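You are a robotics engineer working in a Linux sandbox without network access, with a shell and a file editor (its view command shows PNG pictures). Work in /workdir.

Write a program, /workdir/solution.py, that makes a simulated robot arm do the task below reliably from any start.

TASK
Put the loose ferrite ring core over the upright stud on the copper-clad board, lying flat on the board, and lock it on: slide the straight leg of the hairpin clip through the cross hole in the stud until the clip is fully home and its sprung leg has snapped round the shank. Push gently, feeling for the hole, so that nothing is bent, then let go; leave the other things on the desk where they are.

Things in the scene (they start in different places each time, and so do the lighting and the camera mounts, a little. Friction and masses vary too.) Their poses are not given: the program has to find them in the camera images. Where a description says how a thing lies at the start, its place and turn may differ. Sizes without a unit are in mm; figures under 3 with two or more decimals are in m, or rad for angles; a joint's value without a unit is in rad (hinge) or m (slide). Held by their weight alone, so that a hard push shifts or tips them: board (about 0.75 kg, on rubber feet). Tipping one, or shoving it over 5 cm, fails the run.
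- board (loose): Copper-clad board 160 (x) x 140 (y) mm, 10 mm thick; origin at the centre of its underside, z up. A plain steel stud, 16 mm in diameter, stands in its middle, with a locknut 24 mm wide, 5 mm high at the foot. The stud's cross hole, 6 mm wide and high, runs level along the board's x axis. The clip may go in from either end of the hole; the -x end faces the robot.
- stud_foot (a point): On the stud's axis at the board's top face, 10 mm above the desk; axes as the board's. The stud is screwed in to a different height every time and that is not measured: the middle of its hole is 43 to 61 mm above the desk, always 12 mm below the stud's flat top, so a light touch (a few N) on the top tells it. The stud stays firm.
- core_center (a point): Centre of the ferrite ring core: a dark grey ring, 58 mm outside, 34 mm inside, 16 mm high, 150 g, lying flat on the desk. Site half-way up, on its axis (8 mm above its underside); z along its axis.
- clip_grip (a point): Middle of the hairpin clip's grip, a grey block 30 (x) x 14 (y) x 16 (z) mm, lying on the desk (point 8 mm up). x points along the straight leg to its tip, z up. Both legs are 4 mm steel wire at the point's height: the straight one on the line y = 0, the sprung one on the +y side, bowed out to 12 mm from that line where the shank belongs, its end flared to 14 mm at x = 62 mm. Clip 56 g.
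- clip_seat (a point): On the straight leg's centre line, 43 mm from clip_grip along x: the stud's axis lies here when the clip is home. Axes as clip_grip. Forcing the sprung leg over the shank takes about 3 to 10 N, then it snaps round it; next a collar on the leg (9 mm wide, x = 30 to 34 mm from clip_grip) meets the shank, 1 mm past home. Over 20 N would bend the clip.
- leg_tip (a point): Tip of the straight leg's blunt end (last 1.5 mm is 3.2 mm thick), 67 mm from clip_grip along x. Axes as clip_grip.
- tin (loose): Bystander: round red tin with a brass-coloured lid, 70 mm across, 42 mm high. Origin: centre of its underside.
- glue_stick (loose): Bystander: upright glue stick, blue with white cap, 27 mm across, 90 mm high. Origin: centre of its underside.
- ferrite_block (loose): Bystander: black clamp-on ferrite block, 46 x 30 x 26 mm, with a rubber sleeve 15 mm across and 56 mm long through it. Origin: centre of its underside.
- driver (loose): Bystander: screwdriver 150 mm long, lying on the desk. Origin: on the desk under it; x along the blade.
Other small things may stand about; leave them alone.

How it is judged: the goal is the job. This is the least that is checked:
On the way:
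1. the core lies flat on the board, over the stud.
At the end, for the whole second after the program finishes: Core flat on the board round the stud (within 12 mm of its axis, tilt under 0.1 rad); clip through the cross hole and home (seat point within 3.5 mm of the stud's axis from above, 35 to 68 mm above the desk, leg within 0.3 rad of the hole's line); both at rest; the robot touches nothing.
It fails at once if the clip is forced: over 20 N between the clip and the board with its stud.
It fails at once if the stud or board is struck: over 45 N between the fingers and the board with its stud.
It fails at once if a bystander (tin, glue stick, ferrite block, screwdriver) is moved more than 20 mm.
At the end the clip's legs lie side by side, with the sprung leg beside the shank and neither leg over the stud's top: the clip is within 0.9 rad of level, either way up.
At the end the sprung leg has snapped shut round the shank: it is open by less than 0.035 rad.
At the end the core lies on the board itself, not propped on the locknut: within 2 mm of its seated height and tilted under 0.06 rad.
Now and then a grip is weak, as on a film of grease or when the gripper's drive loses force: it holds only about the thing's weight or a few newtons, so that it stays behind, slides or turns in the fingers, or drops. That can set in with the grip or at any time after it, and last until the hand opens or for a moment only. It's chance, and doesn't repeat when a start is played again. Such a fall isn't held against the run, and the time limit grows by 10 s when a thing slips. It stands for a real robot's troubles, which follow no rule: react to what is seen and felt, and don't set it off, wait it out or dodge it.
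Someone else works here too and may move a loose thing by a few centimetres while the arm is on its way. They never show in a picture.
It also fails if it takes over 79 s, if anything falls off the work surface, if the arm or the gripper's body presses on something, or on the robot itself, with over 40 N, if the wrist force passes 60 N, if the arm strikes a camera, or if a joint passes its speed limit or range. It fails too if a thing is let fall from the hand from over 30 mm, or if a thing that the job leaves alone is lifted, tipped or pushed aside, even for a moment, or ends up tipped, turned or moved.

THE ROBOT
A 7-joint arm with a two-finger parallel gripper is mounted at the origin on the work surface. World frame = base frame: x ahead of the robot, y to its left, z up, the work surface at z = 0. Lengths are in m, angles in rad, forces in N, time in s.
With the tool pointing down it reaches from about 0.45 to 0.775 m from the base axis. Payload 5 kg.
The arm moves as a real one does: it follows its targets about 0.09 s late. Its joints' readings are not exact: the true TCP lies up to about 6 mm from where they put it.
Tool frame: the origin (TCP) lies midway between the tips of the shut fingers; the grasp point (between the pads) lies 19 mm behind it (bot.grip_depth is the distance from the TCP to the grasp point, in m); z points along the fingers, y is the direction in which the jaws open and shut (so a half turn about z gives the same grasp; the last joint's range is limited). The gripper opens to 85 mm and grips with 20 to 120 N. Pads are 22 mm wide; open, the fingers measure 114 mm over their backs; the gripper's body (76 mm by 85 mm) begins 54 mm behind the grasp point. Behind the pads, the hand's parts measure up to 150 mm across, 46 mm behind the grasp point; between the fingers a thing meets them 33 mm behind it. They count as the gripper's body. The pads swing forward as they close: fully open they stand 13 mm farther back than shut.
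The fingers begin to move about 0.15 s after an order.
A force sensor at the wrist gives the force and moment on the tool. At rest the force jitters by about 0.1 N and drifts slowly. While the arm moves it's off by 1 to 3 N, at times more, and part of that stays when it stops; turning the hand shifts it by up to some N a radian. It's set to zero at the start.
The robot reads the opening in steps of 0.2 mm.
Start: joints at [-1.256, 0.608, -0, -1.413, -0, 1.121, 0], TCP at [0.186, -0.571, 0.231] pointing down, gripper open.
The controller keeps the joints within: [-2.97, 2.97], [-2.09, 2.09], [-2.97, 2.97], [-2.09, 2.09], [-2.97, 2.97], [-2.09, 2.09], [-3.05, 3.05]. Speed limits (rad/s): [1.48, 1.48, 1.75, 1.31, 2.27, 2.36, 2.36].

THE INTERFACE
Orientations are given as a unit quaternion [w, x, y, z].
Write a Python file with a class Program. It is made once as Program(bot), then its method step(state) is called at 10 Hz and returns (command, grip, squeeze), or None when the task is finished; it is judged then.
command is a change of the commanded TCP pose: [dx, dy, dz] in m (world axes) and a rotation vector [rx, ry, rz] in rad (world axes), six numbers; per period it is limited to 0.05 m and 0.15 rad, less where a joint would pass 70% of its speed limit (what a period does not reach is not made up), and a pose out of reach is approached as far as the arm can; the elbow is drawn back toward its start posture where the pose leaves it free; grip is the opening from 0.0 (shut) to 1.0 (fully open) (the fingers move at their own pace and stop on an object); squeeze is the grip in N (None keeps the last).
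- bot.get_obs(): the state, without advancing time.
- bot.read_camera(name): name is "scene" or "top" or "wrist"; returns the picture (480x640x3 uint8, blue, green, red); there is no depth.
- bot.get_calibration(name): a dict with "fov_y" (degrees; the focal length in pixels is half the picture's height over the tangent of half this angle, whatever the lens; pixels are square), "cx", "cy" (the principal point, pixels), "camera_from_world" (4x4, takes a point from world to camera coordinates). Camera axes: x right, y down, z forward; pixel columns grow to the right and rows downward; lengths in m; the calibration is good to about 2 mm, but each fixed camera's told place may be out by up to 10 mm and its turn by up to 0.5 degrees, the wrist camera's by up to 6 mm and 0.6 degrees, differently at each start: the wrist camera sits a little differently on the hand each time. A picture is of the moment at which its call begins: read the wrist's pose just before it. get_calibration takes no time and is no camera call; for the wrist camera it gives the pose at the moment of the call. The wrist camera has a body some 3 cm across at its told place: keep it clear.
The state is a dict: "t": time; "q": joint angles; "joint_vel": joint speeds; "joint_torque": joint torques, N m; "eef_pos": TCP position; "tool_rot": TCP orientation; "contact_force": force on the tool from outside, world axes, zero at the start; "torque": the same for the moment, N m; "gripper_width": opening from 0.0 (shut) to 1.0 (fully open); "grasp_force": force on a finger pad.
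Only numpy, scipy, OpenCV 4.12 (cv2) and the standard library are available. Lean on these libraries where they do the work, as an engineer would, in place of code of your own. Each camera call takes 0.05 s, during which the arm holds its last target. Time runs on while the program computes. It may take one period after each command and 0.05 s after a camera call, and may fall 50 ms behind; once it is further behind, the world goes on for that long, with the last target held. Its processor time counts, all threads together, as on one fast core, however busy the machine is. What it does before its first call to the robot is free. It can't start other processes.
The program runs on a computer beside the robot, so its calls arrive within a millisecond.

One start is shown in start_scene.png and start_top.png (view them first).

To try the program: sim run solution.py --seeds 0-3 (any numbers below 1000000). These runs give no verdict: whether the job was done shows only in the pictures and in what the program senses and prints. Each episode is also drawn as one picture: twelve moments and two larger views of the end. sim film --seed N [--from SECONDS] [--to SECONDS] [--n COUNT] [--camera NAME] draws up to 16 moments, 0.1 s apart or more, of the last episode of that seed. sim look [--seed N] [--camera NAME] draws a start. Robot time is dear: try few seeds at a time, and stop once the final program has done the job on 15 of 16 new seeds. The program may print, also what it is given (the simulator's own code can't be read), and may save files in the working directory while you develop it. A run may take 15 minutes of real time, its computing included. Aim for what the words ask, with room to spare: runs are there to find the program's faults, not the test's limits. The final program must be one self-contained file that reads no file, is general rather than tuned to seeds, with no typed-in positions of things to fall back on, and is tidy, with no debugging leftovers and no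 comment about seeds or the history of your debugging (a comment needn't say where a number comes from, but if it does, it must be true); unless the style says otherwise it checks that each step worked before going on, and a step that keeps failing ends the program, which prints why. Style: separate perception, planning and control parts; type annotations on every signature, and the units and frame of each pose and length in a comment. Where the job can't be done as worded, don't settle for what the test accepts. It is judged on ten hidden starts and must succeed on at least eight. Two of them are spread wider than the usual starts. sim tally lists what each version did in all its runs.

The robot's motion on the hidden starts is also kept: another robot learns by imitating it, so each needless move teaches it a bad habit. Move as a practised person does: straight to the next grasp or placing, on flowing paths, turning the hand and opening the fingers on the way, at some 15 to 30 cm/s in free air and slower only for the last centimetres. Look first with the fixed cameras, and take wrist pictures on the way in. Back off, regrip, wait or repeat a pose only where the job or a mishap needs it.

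```bash
cd /workdir; ls -la; sim --help; nproc; python3 -V
```

View /workdir/start_scene.png

View /workdir/start_top.png

```text
total 808
drwxr-xr-x  3 agent agent   4096 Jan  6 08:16 .
drwxr-xr-x 23 root  root    4096 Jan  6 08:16 ..
drwxr-xr-x  2 agent agent   4096 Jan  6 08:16 pics
-rw-r--r--  1 agent agent 420467 Jan  1  1970 start_scene.png
-rw-r--r--  1 agent agent 391813 Jan  1  1970 start_top.png
usage: sim [-h] {run,look,film,tally} ...

positional arguments:
  {run,look,film,tally}

options:
  -h, --help            show this help message and exit
4
Python 3.13.15
```

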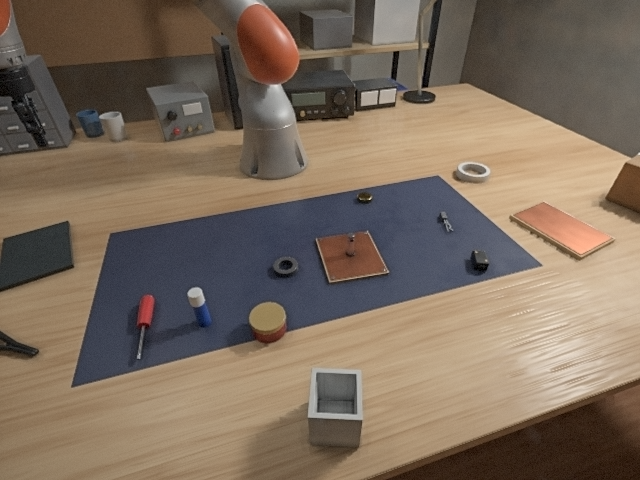

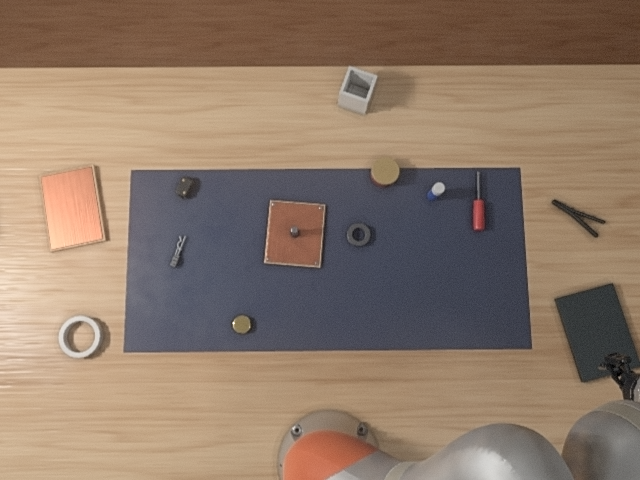

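```bash
cd /workdir; for c in run look film tally; do sim $c --help; done; ls pics; python3 -c "import cv2,scipy,numpy;print(cv2.__version__,scipy.__version__,numpy.__version__)"; pip list 2>/dev/null
```

```text
usage: sim run [-h] [--seeds SEEDS] [--film] program

positional arguments:
  program

options:
  -h, --help     show this help message and exit
  --seeds SEEDS
  --film
usage: sim look [-h] [--seed SEED] [--camera CAMERA]

options:
  -h, --help       show this help message and exit
  --seed SEED
  --camera CAMERA
usage: sim film [-h] [--seed SEED] [--from START] [--to STOP] [--n N]
                [--camera CAMERA]

options:
  -h, --help       show this help message and exit
  --seed SEED
  --from START
  --to STOP
  --n N
  --camera CAMERA
usage: sim tally [-h] [program]

positional arguments:
  program

options:
  -h, --help  show this help message and exit
4.12.0 1.16.1 2.3.5
```

```bash
cd /workdir; mkdir -p dev data; cat > dev/grab.py <<'E'
import numpy as np, cv2, pickle, os, time, glob
class Program:
    def __init__(s, bot):
        s.bot=bot
        n=len(glob.glob('/workdir/data/start_*.pkl'))
        d={'obs':bot.get_obs(),'gd':bot.grip_depth}
        for c in ('top','scene','wrist'):
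            d[c]=(bot.read_camera(c),bot.get_calibration(c))
        pickle.dump(d,open('/workdir/data/start_%03d.pkl'%n,'wb'))
        if n==0:
            print(d['obs'],d['gd'],[ (c,d[c][1]) for c in ('top','scene','wrist')]); print([a for a in dir(bot) if not a.startswith('_')])
    def step(s,st): return None
E
time sim run dev/grab.py --seeds 0-11; ls data pics; sim look --seed 1 --camera wrist
```

```text
seed 0: ran (1.45 s)
  peaks (forces smoothed over 0.04 s; joint_speed as a share of its limit): {'wrist_N': 0.03, 'joint_speed': 0.0}
  printed:
    {'t': 0.0, 'q': array([-1.25600148e+00,  6.07799403e-01,  2.72794618e-06, -1.41319913e+00,
           -4.10980936e-09,  1.12059615e+00,  2.68622906e-06]), 'joint_vel': array([-3.18483347e-03, -1.47393182e-03, -2.79055478e-03,  2.40694749e-06,
            1.60922529e-03,  4.78257784e-03,  5.01103544e-04]), 'joint_torque': array([-6.60530813e-03, -5.85172853e+01, -5.03746747e-01,  2.38469756e+01,
           -6.43443472e-01,  4.21603788e-03,  6.31297853e-03]), 'eef_pos': array([ 0.18577098, -0.57050524,  0.23132176]), 'tool_rot': array([-1.22643500e-06,  8.09203616e-01, -5.87528304e-01, -3.66577790e-07]), 'contact_force': array([0., 0., 0.]), 'torque': array([-0.00446669, -0.00288922, -0.00671861]), 'grasp_force': 0.0, 'gripper_width': 1.0009953161592504} 0.0187 [('top', {'fov_y': 42.85363832879463, 'cx': 313.62587648296, 'cy': 231.13783663659262, 'camera_from_world': array([[-1.01529074e-02, -9.99948276e-01,  6.03097568e-04,
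             2.28308291e-02],
           [-9.86316821e-01,  9.91524894e-03, -1.64562498e-01,
             5.54814958e-01],
           [ 1.64548007e-01, -2.26563308e-03, -9.86366474e-01,
             1.41996724e+00],
           [ 0.00000000e+00,  0.00000000e+00,  0.00000000e+00,
             1.00000000e+00]])}), ('scene', {'fov_y': 67.62301559014647, 'cx': 320.72432821034687, 'cy': 238.2324019080229, 'camera_from_world': array([[ 0.33011063,  0.94392129,  0.00628954, -0.20856437],
           [ 0.64935236, -0.22224714, -0.72728793, -0.31601315],
           [-0.68510473,  0.24416961, -0.68630366,  1.24288262],
           [ 0.        ,  0.        ,  0.        ,  1.        ]])}), ('wrist', {'fov_y': 64.28459545921578, 'cx': 325.35677447977895, 'cy': 248.19560981604457, 'camera_from_world': array([[-9.50734874e-01, -3.10004568e-01, -6.05811602e-04,
             7.81479120e-03],
           [-2.97171156e-01,  9.10816889e-01,  2.86534289e-01,
             5.37734522e-01],
           [-8.82751549e-02,  2.72598171e-01, -9.58069796e-01,
             5.50013951e-01],
           [ 0.00000000e+00,  0.00000000e+00,  0.00000000e+00,
             1.00000000e+00]])})]
    ['PlanningError', 'get_calibration', 'get_obs', 'grip_depth', 'read_camera']
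seed 1: ran (1.45 s)
  peaks (forces smoothed over 0.04 s; joint_speed as a share of its limit): {'wrist_N': 0.03, 'joint_speed': 0.0}
  printed:
    {'t': 0.0, 'q': array([-1.25599970e+00,  6.07801037e-01,  2.42026317e-07, -1.41320091e+00,
            4.99437748e-07,  1.12060087e+00, -8.37104814e-07]), 'joint_vel': array([-0.0027037 , -0.00025203,  0.00348672,  0.00284875,  0.00202223,
            0.00228514,  0.00144373]), 'joint_torque': array([-5.68904823e-03, -5.85104675e+01, -5.00469161e-01,  2.38550915e+01,
           -6.37370223e-01,  6.83456759e-03,  6.20622943e-03]), 'eef_pos': array([ 0.18577002, -0.57050296,  0.23132015]), 'tool_rot': array([-3.22170271e-06,  8.09204511e-01, -5.87527072e-01, -3.93695832e-06]), 'contact_force': array([0., 0., 0.]), 'torque': array([ 0.00662999, -0.01516911,  0.00448793]), 'grasp_force': 0.0, 'gripper_width': 1.0009953161592504} 0.0187 [('top', {'fov_y': 42.85363832879463, 'cx': 313.62587648296, 'cy': 231.13783663659262, 'camera_from_world': array([[-0.01976059, -0.99977404, -0.00783444,  0.05020626],
           [-0.98502126,  0.02081034, -0.17117255,  0.54473897],
           [ 0.17129691,  0.00433462, -0.98520992,  1.43740105],
           [ 0.        ,  0.        ,  0.        ,  1.        ]])}), ('scene', {'fov_y': 67.62301559014647, 'cx': 320.72432821034687, 'cy': 238.2324019080229, 'camera_from_world': array([[ 0.36747172,  0.92998366,  0.00974365, -0.23766144],
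           [ 0.61600175, -0.23552976, -0.75170977, -0.3048545 ],
           [-0.69678288,  0.28223418, -0.65942208,  1.22700643],
           [ 0.        ,  0.        ,  0.        ,  1.        ]])}), ('wrist', {'fov_y': 64.28459545921578, 'cx': 325.35677447977895, 'cy': 248.19560981604457, 'camera_from_world': array([[-9.50734874e-01, -3.10004568e-01, -6.05811602e-04,
             7.82107770e-03],
           [-2.97171156e-01,  9.10816889e-01,  2.86534289e-01,
             5.37736727e-01],
           [-8.82751549e-02,  2.72598171e-01, -9.58069796e-01,
             5.50007993e-01],
           [ 0.00000000e+00,  0.00000000e+00,  0.00000000e+00,
             1.00000000e+00]])})]
    ['PlanningError', 'get_calibration', 'get_obs', 'grip_depth', 'read_camera']
seed 2: ran (1.45 s)
  peaks (forces smoothed over 0.04 s; joint_speed as a share of its limit): {'wrist_N': 0.03, 'joint_speed': 0.0}
  printed:
    {'t': 0.0, 'q': array([-1.25599730e+00,  6.07801098e-01,  1.38848827e-06, -1.41319930e+00,
           -1.43993037e-06,  1.12060230e+00,  3.50855939e-07]), 'joint_vel': array([ 0.00215637,  0.00106071,  0.00190608, -0.00239625,  0.00161607,
            0.00060633,  0.00042668]), 'joint_torque': array([-6.72830465e-03, -5.85167255e+01, -5.10658968e-01,  2.38469012e+01,
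           -6.41575651e-01,  4.67875524e-03, -1.06159754e-03]), 'eef_pos': array([ 0.18577161, -0.57050278,  0.23132069]), 'tool_rot': array([-2.74572609e-06,  8.09205391e-01, -5.87525859e-01, -4.21024379e-06]), 'contact_force': array([0., 0., 0.]), 'torque': array([ 0.00166974,  0.00871114, -0.00474441]), 'grasp_force': 0.0, 'gripper_width': 1.0009953161592504} 0.0187 [('top', {'fov_y': 42.85363832879463, 'cx': 313.62587648296, 'cy': 231.13783663659262, 'camera_from_world': array([[ 0.01378664, -0.99968838,  0.0208104 ,  0.01181041],
           [-0.9852833 , -0.01712829, -0.17006891,  0.56102374],
           [ 0.17037236, -0.01815946, -0.98521241,  1.44577041],
           [ 0.        ,  0.        ,  0.        ,  1.        ]])}), ('scene', {'fov_y': 67.62301559014647, 'cx': 320.72432821034687, 'cy': 238.2324019080229, 'camera_from_world': array([[ 0.3153651 ,  0.94887547, -0.01342383, -0.19361034],
           [ 0.64483783, -0.22465144, -0.73055862, -0.33212519],
           [-0.69622484,  0.2217365 , -0.68271802,  1.24724028],
           [ 0.        ,  0.        ,  0.        ,  1.        ]])}), ('wrist', {'fov_y': 64.28459545921578, 'cx': 325.35677447977895, 'cy': 248.19560981604457, 'camera_from_world': array([[-9.50734874e-01, -3.10004568e-01, -6.05811602e-04,
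             7.82884087e-03],
           [-2.97171156e-01,  9.10816889e-01,  2.86534289e-01,
             5.37743173e-01],
           [-8.82751549e-02,  2.72598171e-01, -9.58069796e-01,
             5.50001961e-01],
           [ 0.00000000e+00,  0.00000000e+00,  0.00000000e+00,
             1.00000000e+00]])})]
    ['PlanningError', 'get_calibration', 'get_obs', 'grip_depth', 'read_camera']
seed 3: ran (1.45 s)
  peaks (forces smoothed over 0.04 s; joint_speed as a share of its limit): {'wrist_N': 0.03, 'joint_speed': 0.0}
  printed:
    {'t': 0.0, 'q': array([-1.25599903e+00,  6.07800777e-01, -3.91908827e-07, -1.41319950e+00,
            2.89855658e-06,  1.12059993e+00,  9.12943653e-07]), 'joint_vel': array([ 4.38935185e-04,  1.71007157e-03, -7.14973679e-04, -1.63018585e-03,
            2.20344313e-05, -2.21423482e-03, -2.39110760e-06]), 'joint_torque': array([ 1.93584004e-04, -5.85138140e+01, -5.07099447e-01,  2.38406748e+01,
           -6.41752902e-01,  8.63600292e-03,  7.62914260e-03]), 'eef_pos': array([ 0.18577098, -0.57050368,  0.23132081]), 'tool_rot': array([-3.18408978e-06,  8.09203734e-01, -5.87528141e-01, -2.35497377e-06]), 'contact_force': array([0., 0., 0.]), 'torque': array([-0.00441255, -0.00613423, -0.00938031]), 'grasp_force': 0.0, 'gripper_width': 1.0009953161592504} 0.0187 [('top', {'fov_y': 42.85363832879463, 'cx': 313.62587648296, 'cy': 231.13783663659262, 'camera_from_world': array([[ 0.02334429, -0.99972614, -0.00163953,  0.02616091],
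           [-0.98923343, -0.02286222, -0.14454944,  0.53578891],
           [ 0.14447237,  0.00499628, -0.98949622,  1.45744213],
           [ 0.        ,  0.        ,  0.        ,  1.        ]])}), ('scene', {'fov_y': 67.62301559014647, 'cx': 320.72432821034687, 'cy': 238.2324019080229, 'camera_from_world': array([[ 0.32845863,  0.94449803, -0.00619667, -0.20013095],
           [ 0.64401054, -0.2287506 , -0.73001616, -0.33471613],
           [-0.69091632,  0.23578938, -0.68340179,  1.24879726],
           [ 0.        ,  0.        ,  0.        ,  1.        ]])}), ('wrist', {'fov_y': 64.28459545921578, 'cx': 325.35677447977895, 'cy': 248.19560981604457, 'camera_from_world': array([[-9.50734874e-01, -3.10004568e-01, -6.05811602e-04,
             7.81881344e-03],
           [-2.97171156e-01,  9.10816889e-01,  2.86534289e-01,
             5.37738977e-01],
           [-8.82751549e-02,  2.72598171e-01, -9.58069796e-01,
             5.50011121e-01],
           [ 0.00000000e+00,  0.00000000e+00,  0.00000000e+00,
             1.00000000e+00]])})]
    ['PlanningError', 'get_calibration', 'get_obs', 'grip_depth', 'read_camera']
seed 4: ran (1.45 s)
  peaks (forces smoothed over 0.04 s; joint_speed as a share of its limit): {'wrist_N': 0.03, 'joint_speed': 0.0}
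seed 5: ran (1.45 s)
  peaks (forces smoothed over 0.04 s; joint_speed as a share of its limit): {'wrist_N': 0.03, 'joint_speed': 0.0}
seed 6: ran (1.45 s)
  peaks (forces smoothed over 0.04 s; joint_speed as a share of its limit): {'wrist_N': 0.03, 'joint_speed': 0.0}
seed 7: ran (1.45 s)
  peaks (forces smoothed over 0.04 s; joint_speed as a share of its limit): {'wrist_N': 0.03, 'joint_speed': 0.0}
seed 8: ran (1.45 s)
  peaks (forces smoothed over 0.04 s; joint_speed as a share of its limit): {'wrist_N': 0.03, 'joint_speed': 0.0}
seed 9: ran (1.45 s)
  peaks (forces smoothed over 0.04 s; joint_speed as a share of its limit): {'wrist_N': 0.03, 'joint_speed': 0.0}
seed 10: ran (1.45 s)
  peaks (forces smoothed over 0.04 s; joint_speed as a share of its limit): {'wrist_N': 0.03, 'joint_speed': 0.0}
seed 11: ran (1.45 s)
  peaks (forces smoothed over 0.04 s; joint_speed as a share of its limit): {'wrist_N': 0.03, 'joint_speed': 0.0}
12 run
data:
start_000.pkl
start_001.pkl
start_002.pkl

pics:
picture: /workdir/pics/look_1.png

real	0m16.125s
user	0m0.033s
sys	0m0.015s
```

```bash
cd /workdir; rm data/*; sed -i "s/n=len(glob.*/n=int(abs(bot.get_calibration('top')['camera_from_world'][0,3])*1e7)%100000/; s/%03d/%05d/; s/if n==0:/print(n)\n        if 0:/" dev/grab.py; sim run dev/grab.py --seeds 0-15 | grep -v peaks | tr '\n' ' '; ls data
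cat > dev/mont.py <<'E'
import pickle,glob,cv2,numpy as np
fs=sorted(glob.glob('data/start_*.pkl'))
for c in('top','scene'):
  for k in range(0,len(fs),8):
    ims=[]
    for f in fs[k:k+8]:
        im=pickle.load(open(f,'rb'))[c][0].copy(); cv2.putText(im,f[-9:-4],(5,20),0,.6,(0,255,0),2); ims.append(im[40:400])
    while len(ims)<9: ims.append(ims[0]*0)
    cv2.imwrite(f'pics/m_{c}{k//8}.png',np.vstack([np.hstack(ims[i:i+3]) for i in (0,3,6)]))
E
python3 dev/mont.py
```

View /workdir/pics/look_1.png

View /workdir/pics/m_top0.png

View /workdir/pics/m_top1.png

```text
seed 0: ran (1.45 s)   printed:     28308 seed 1: ran (1.45 s)   printed:     2062 seed 2: ran (1.45 s)   printed:     18104 seed 3: ran (1.45 s)   printed:     61609 seed 4: ran (1.45 s)   printed:     23205 seed 5: ran (1.45 s)   printed:     2958 seed 6: ran (1.45 s)   printed:     44850 seed 7: ran (1.45 s)   printed:     38521 seed 8: ran (1.45 s)   printed:     47557 seed 9: ran (1.45 s)   printed:     18205 seed 10: ran (1.45 s)   printed:     41505 seed 11: ran (1.45 s)   printed:     20446 seed 12: ran (1.45 s)   printed:     33876 seed 13: ran (1.45 s)   printed:     1380 seed 14: ran (1.45 s)   printed:     17646 seed 15: ran (1.45 s)   printed:     68183 16 run start_01380.pkl
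start_02062.pkl
start_02958.pkl
start_17646.pkl
start_18104.pkl
start_18205.pkl
start_20446.pkl
start_23205.pkl
start_28308.pkl
start_33876.pkl
start_38521.pkl
start_41505.pkl
start_44850.pkl
start_47557.pkl
start_61609.pkl
start_68183.pkl
```

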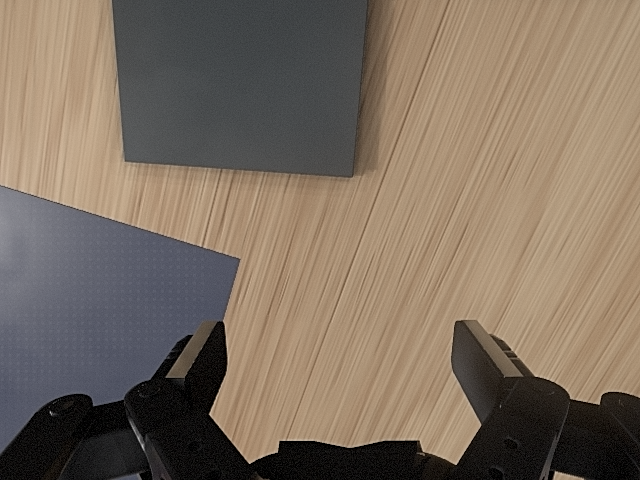

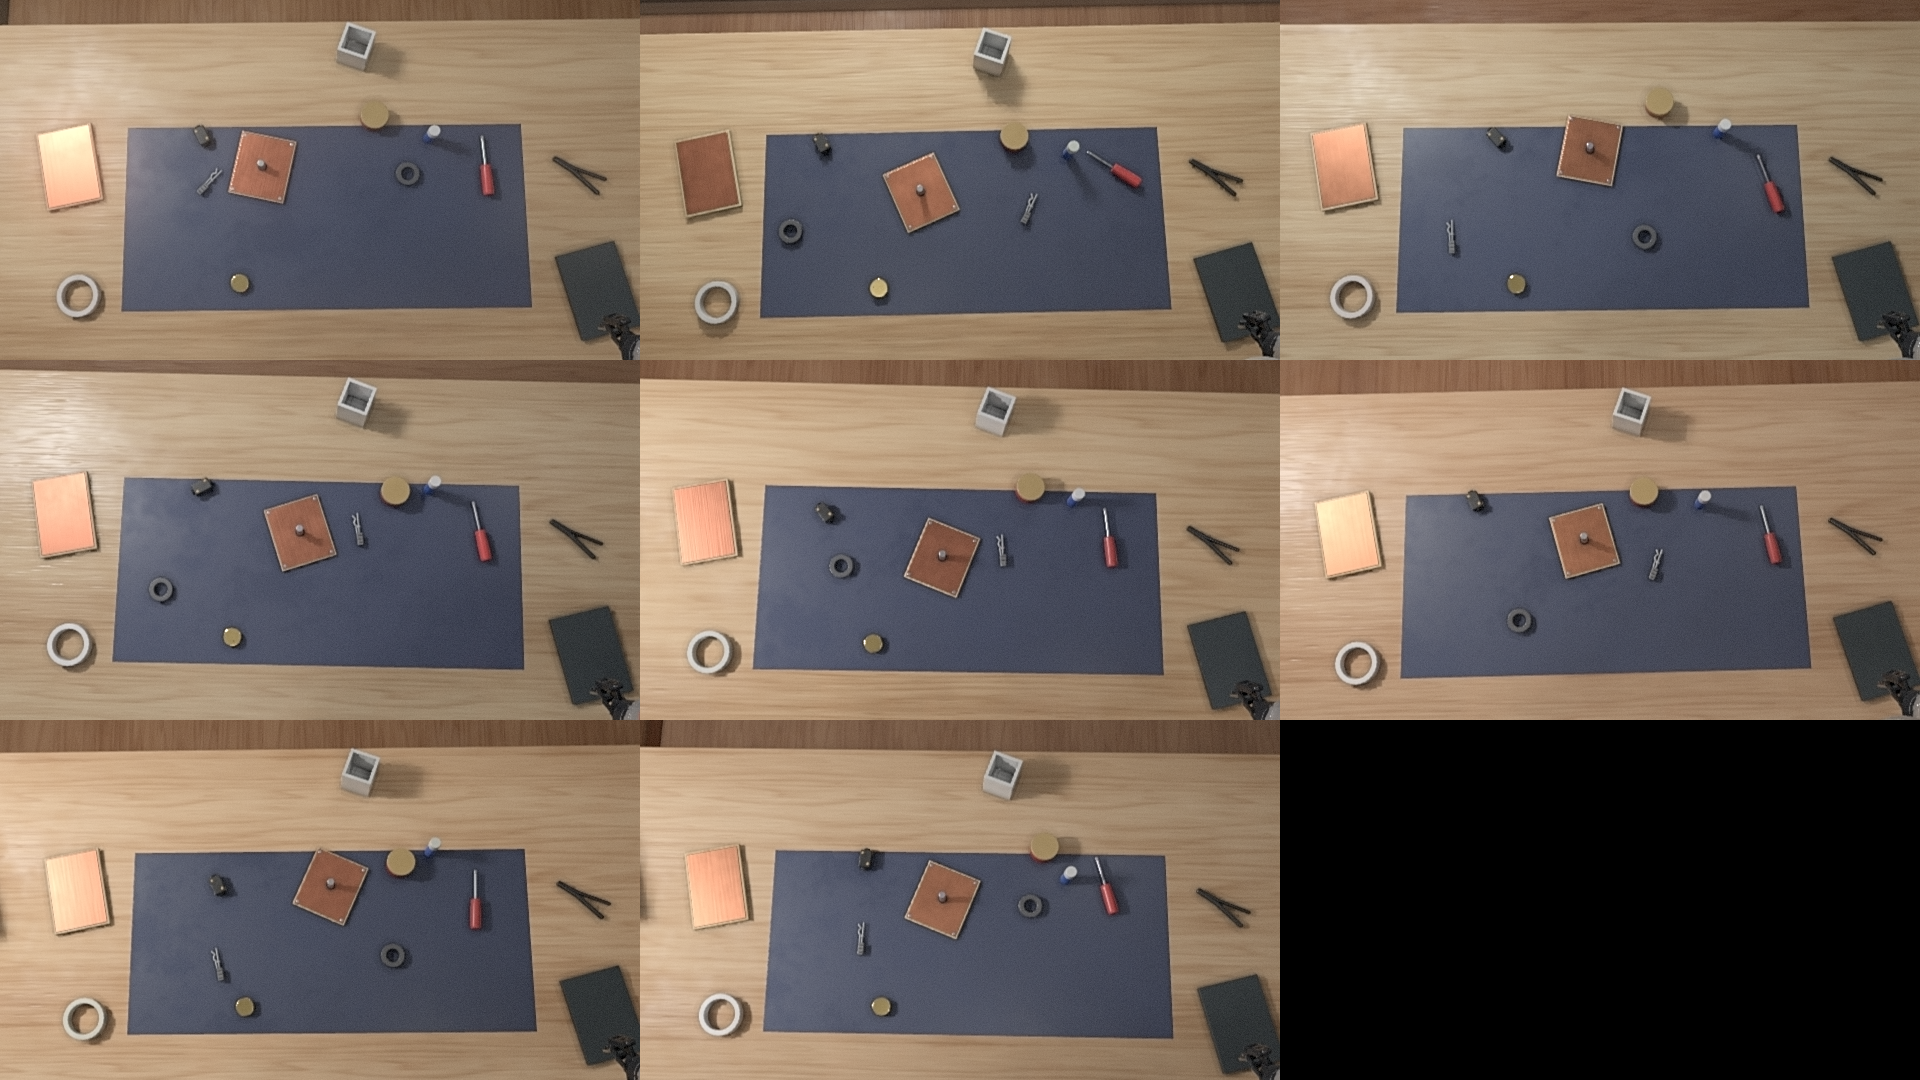

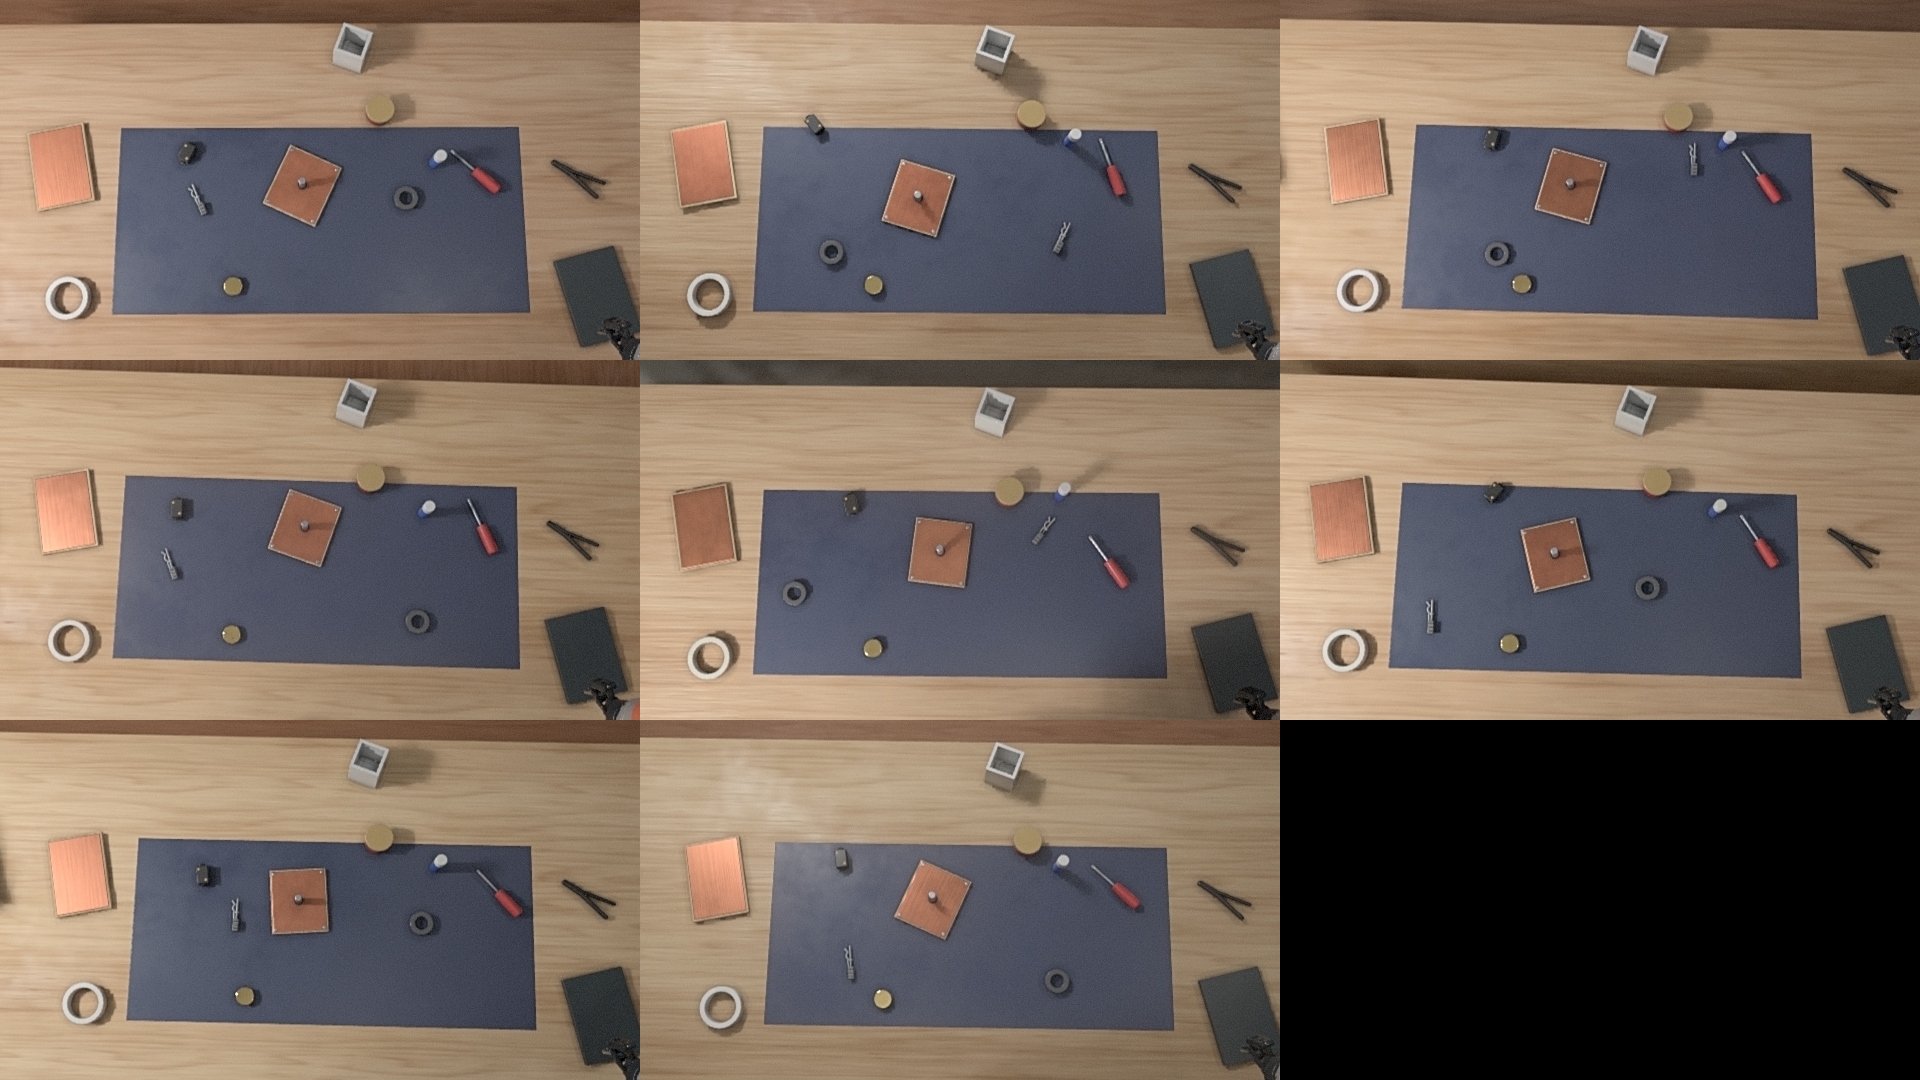

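```bash
cd /workdir; cat > dev/z.py <<'E'
import pickle,glob,cv2,numpy as np
from scipy.spatial.transform import Rotation as R
fs=sorted(glob.glob('data/start_*.pkl'))
d=pickle.load(open(fs[0],'rb'))
o=d['obs'];T=np.eye(4);T[:3,:3]=R.from_quat(o['tool_rot'],scalar_first=True).as_matrix();T[:3,3]=o['eef_pos']
print(np.round(np.linalg.inv(T)@np.linalg.inv(d['wrist'][1]['camera_from_world']),4))
for c in('top','scene'): print(np.linalg.inv(d[c][1]['camera_from_world'])[:3,3])
ims=[]
for f in fs[:4]:
    d=pickle.load(open(f,'rb'))
    ims.append(cv2.resize(d['top'][0][140:360,110:540],None,fx=2.3,fy=2.3,interpolation=cv2.INTER_CUBIC))
cv2.imwrite('pics/a.png',np.vstack([np.hstack(ims[:2]),np.hstack(ims[2:])]))
ims=[pickle.load(open(f,'rb'))['wrist'][0][280:] for f in fs[:15]]
cv2.imwrite('pics/b.png',np.vstack([np.hstack(ims[i:i+3]) for i in range(0,15,3)]))
im=pickle.load(open(fs[0],'rb'))['wrist'][0]
cv2.imwrite('pics/c.png',cv2.resize((255*(im[280:]/255.)**.6).astype('uint8'),None,fx=3,fy=3,interpolation=cv2.INTER_CUBIC))
E
python3 dev/z.py
```

View /workdir/pics/a.png

View /workdir/pics/b.png

View /workdir/pics/c.png

```text
[[ 4.000e-04 -9.581e-01 -2.865e-01  7.280e-02]
 [ 1.000e+00  6.000e-04 -5.000e-04 -7.900e-03]
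 [ 6.000e-04 -2.865e-01  9.581e-01 -1.415e-01]
 [ 0.000e+00  0.000e+00  0.000e+00  1.000e+00]]
[0.3276553  0.02986917 1.51970389]
[ 1.14780887 -0.17264938  0.61169622]
```

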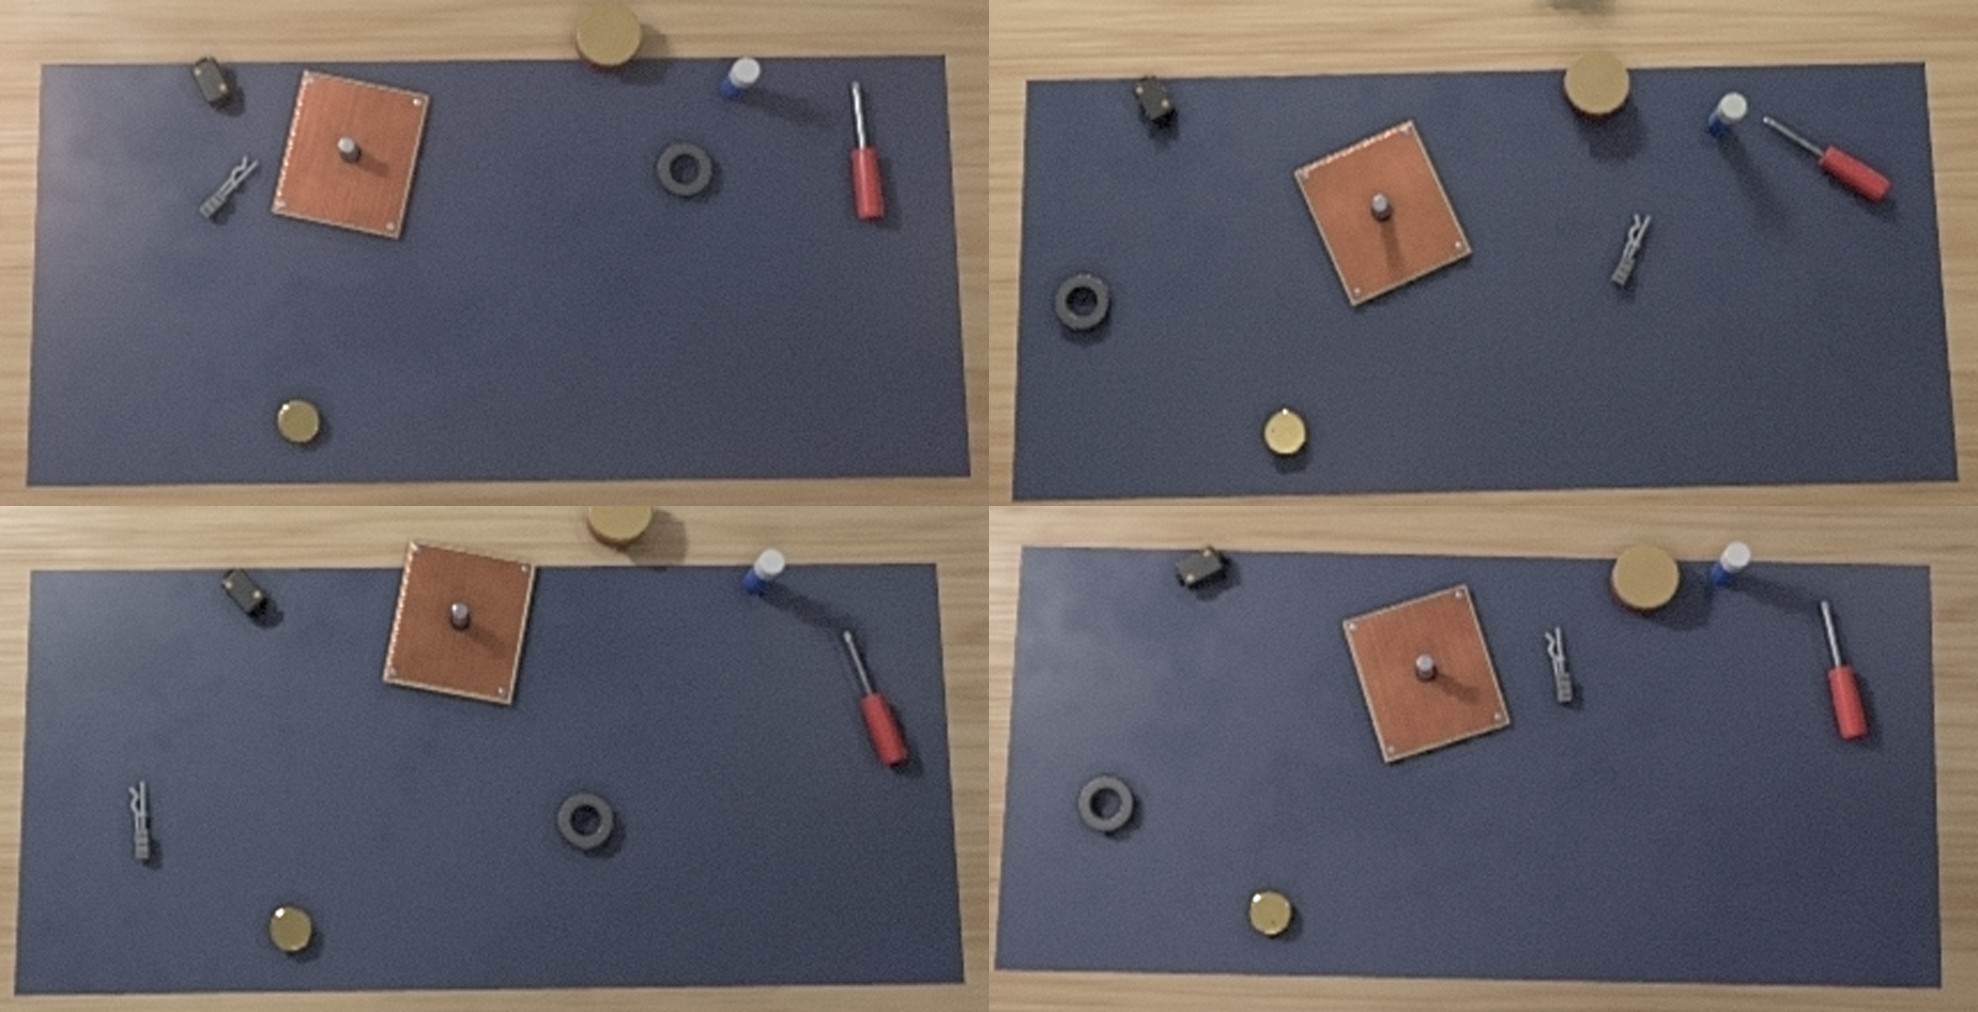

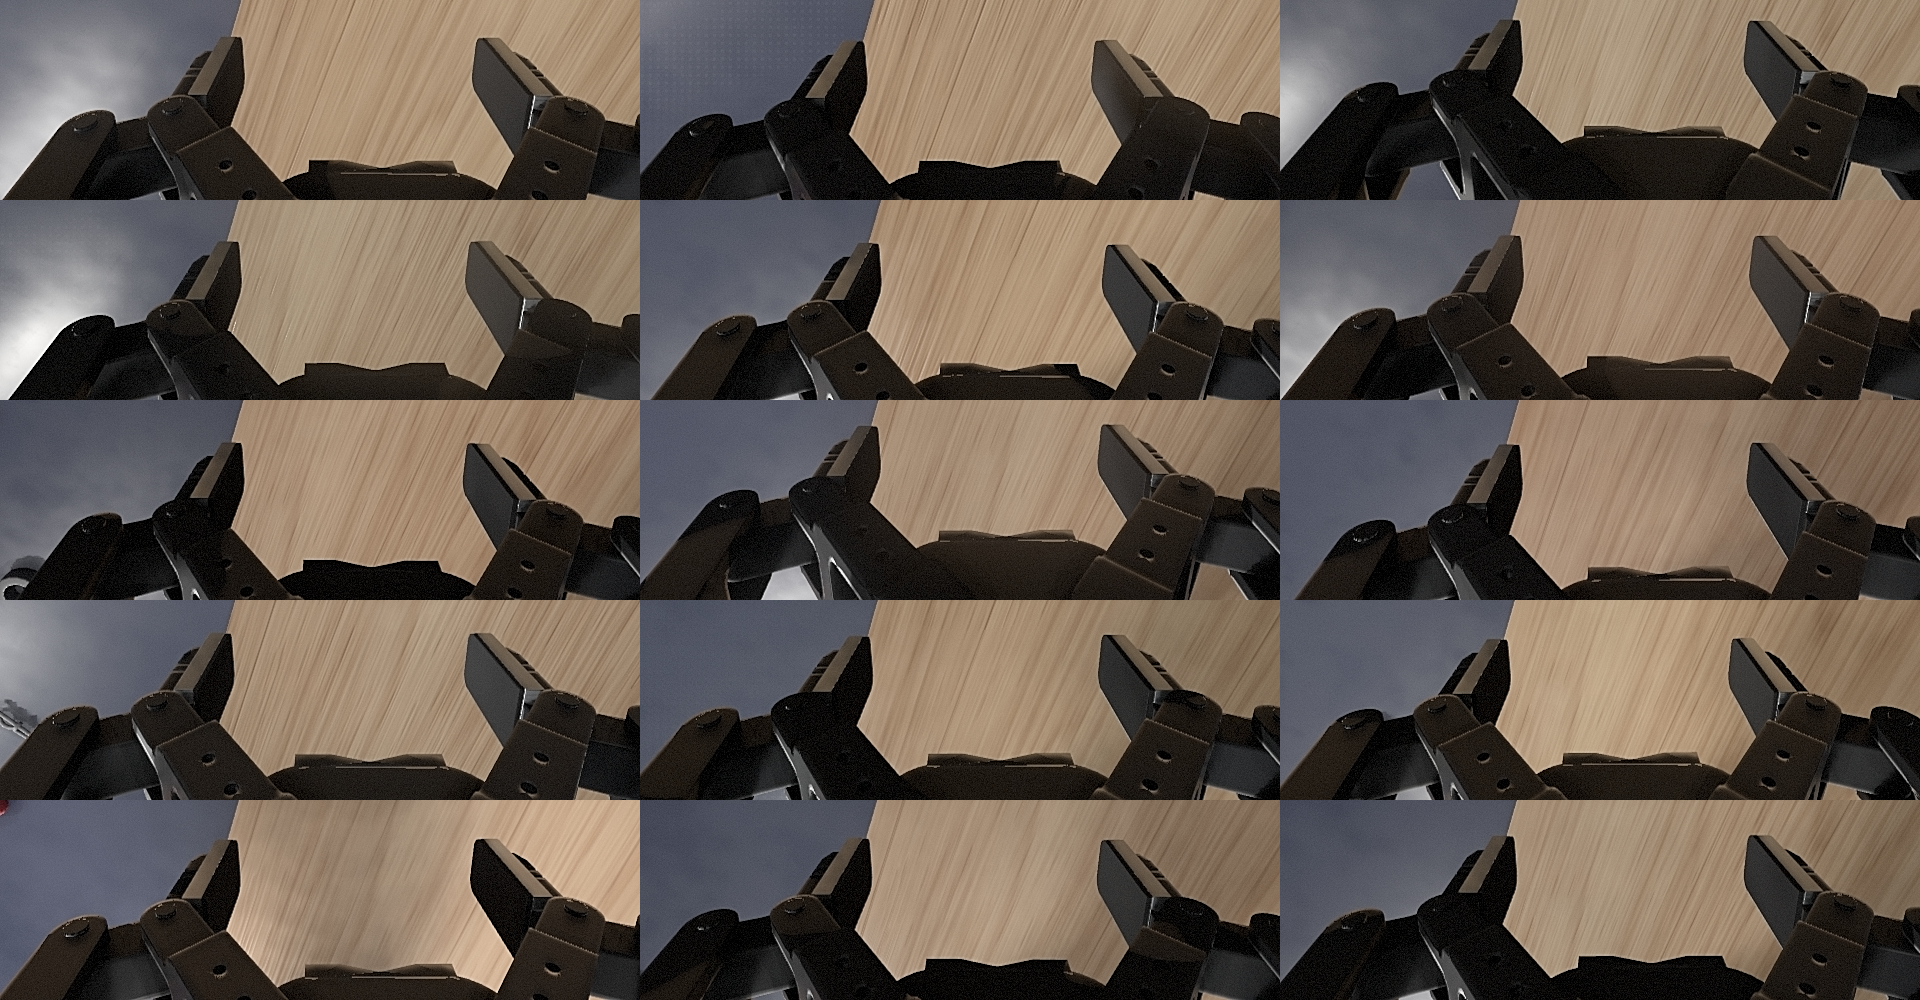

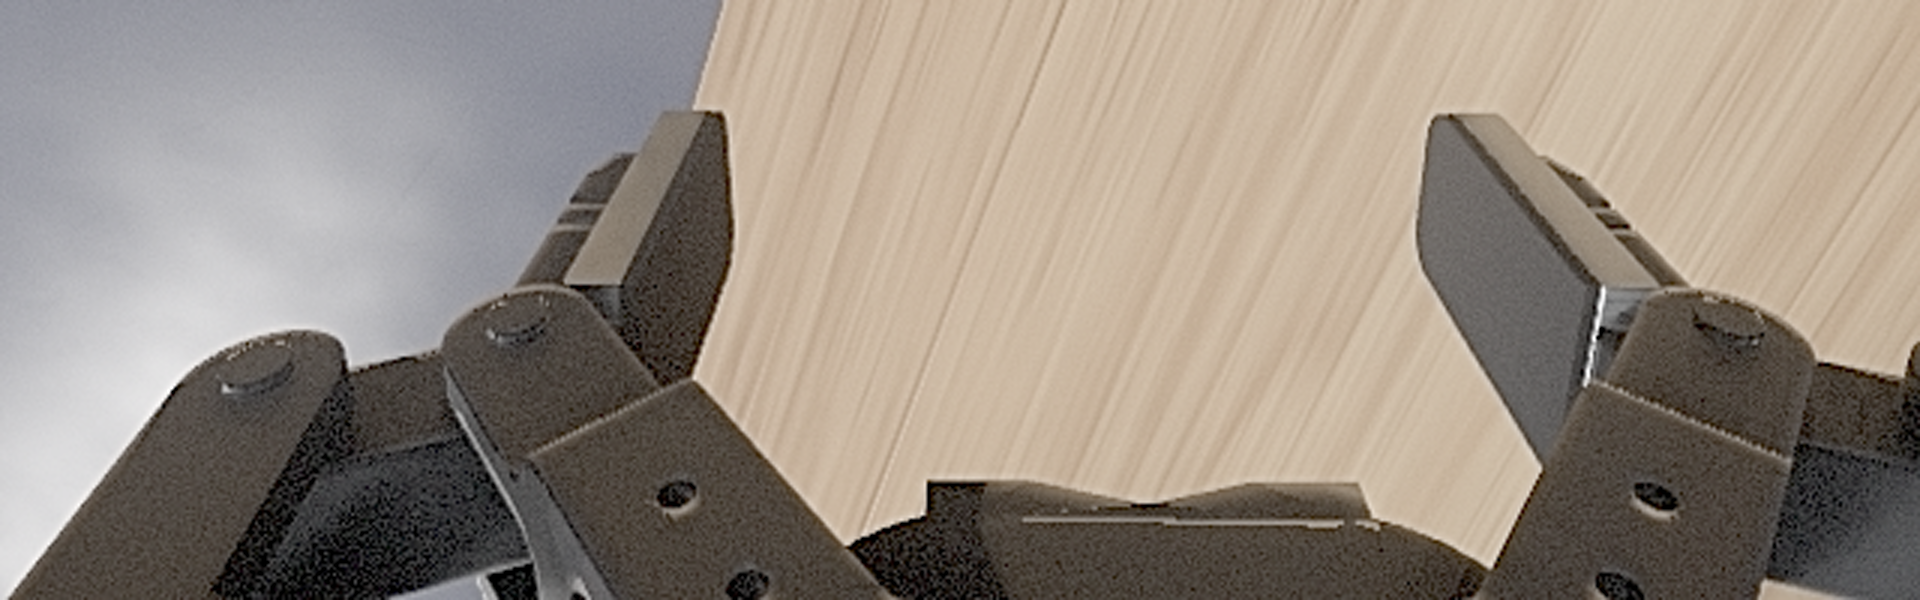

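```bash
cd /workdir; cat > dev/z.py <<'E'
import pickle,glob,cv2,numpy as np
fs=sorted(glob.glob('data/start_*.pkl'))
ims=[];i2=[]
for f in fs[:12]:
    d=pickle.load(open(f,'rb'))
    im=cv2.GaussianBlur(d['top'][0][130:370,100:550],(0,0),.7).astype('f4')+4
    b=(im[...,0]-im[...,2])/(im[...,0]+im[...,2])
    ims.append(cv2.resize(cv2.applyColorMap(np.clip(128+b*400,0,255).astype('uint8'),cv2.COLORMAP_TURBO),None,fx=1.4,fy=1.4))
    print(np.median(b),np.median(im,(0,1)))
cv2.imwrite('pics/a.png',np.vstack([np.hstack(ims[i:i+3]) for i in range(0,12,3)]))
# straightness of the mat's edge
for f in fs[:3]:
    d=pickle.load(open(f,'rb')); g=d['top'][0][...,2].astype('f4')
    xs=np.arange(140,510,4); ys=[]
    for x in xs:
        c=np.diff(cv2.GaussianBlur(g,(0,0),1)[335:370,x]); k=c.argmax(); ys.append(k+.5*(c[k-1]-c[k+1])/(c[k-1]-2*c[k]+c[k+1]))
    print(np.polyfit((xs-320)/200,ys,2))
E
python3 dev/z.py
```

View /workdir/pics/a.png

```text
0.07762557 [102.  94.  92.]
0.10059172 [98. 85. 81.]
0.108571425 [104.  90.  85.]
0.1 [105.  95.  92.]
0.10666667 [105.  91.  89.]
0.084337346 [104.  95.  92.]
0.094339624 [101.  90.  87.]
0.09589041 [105.  94.  91.]
0.1 [106.  94.  91.]
0.109004736 [106.  93.  89.]
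0.11335128 [106.  92.  90.]
0.07906977 [104.  94.  92.]
[-0.12498947 -1.98523135 13.72227201]
[-0.04948473 -4.18229325 17.96729275]
[ 0.06097931 -2.46274551 14.3657158 ]
```

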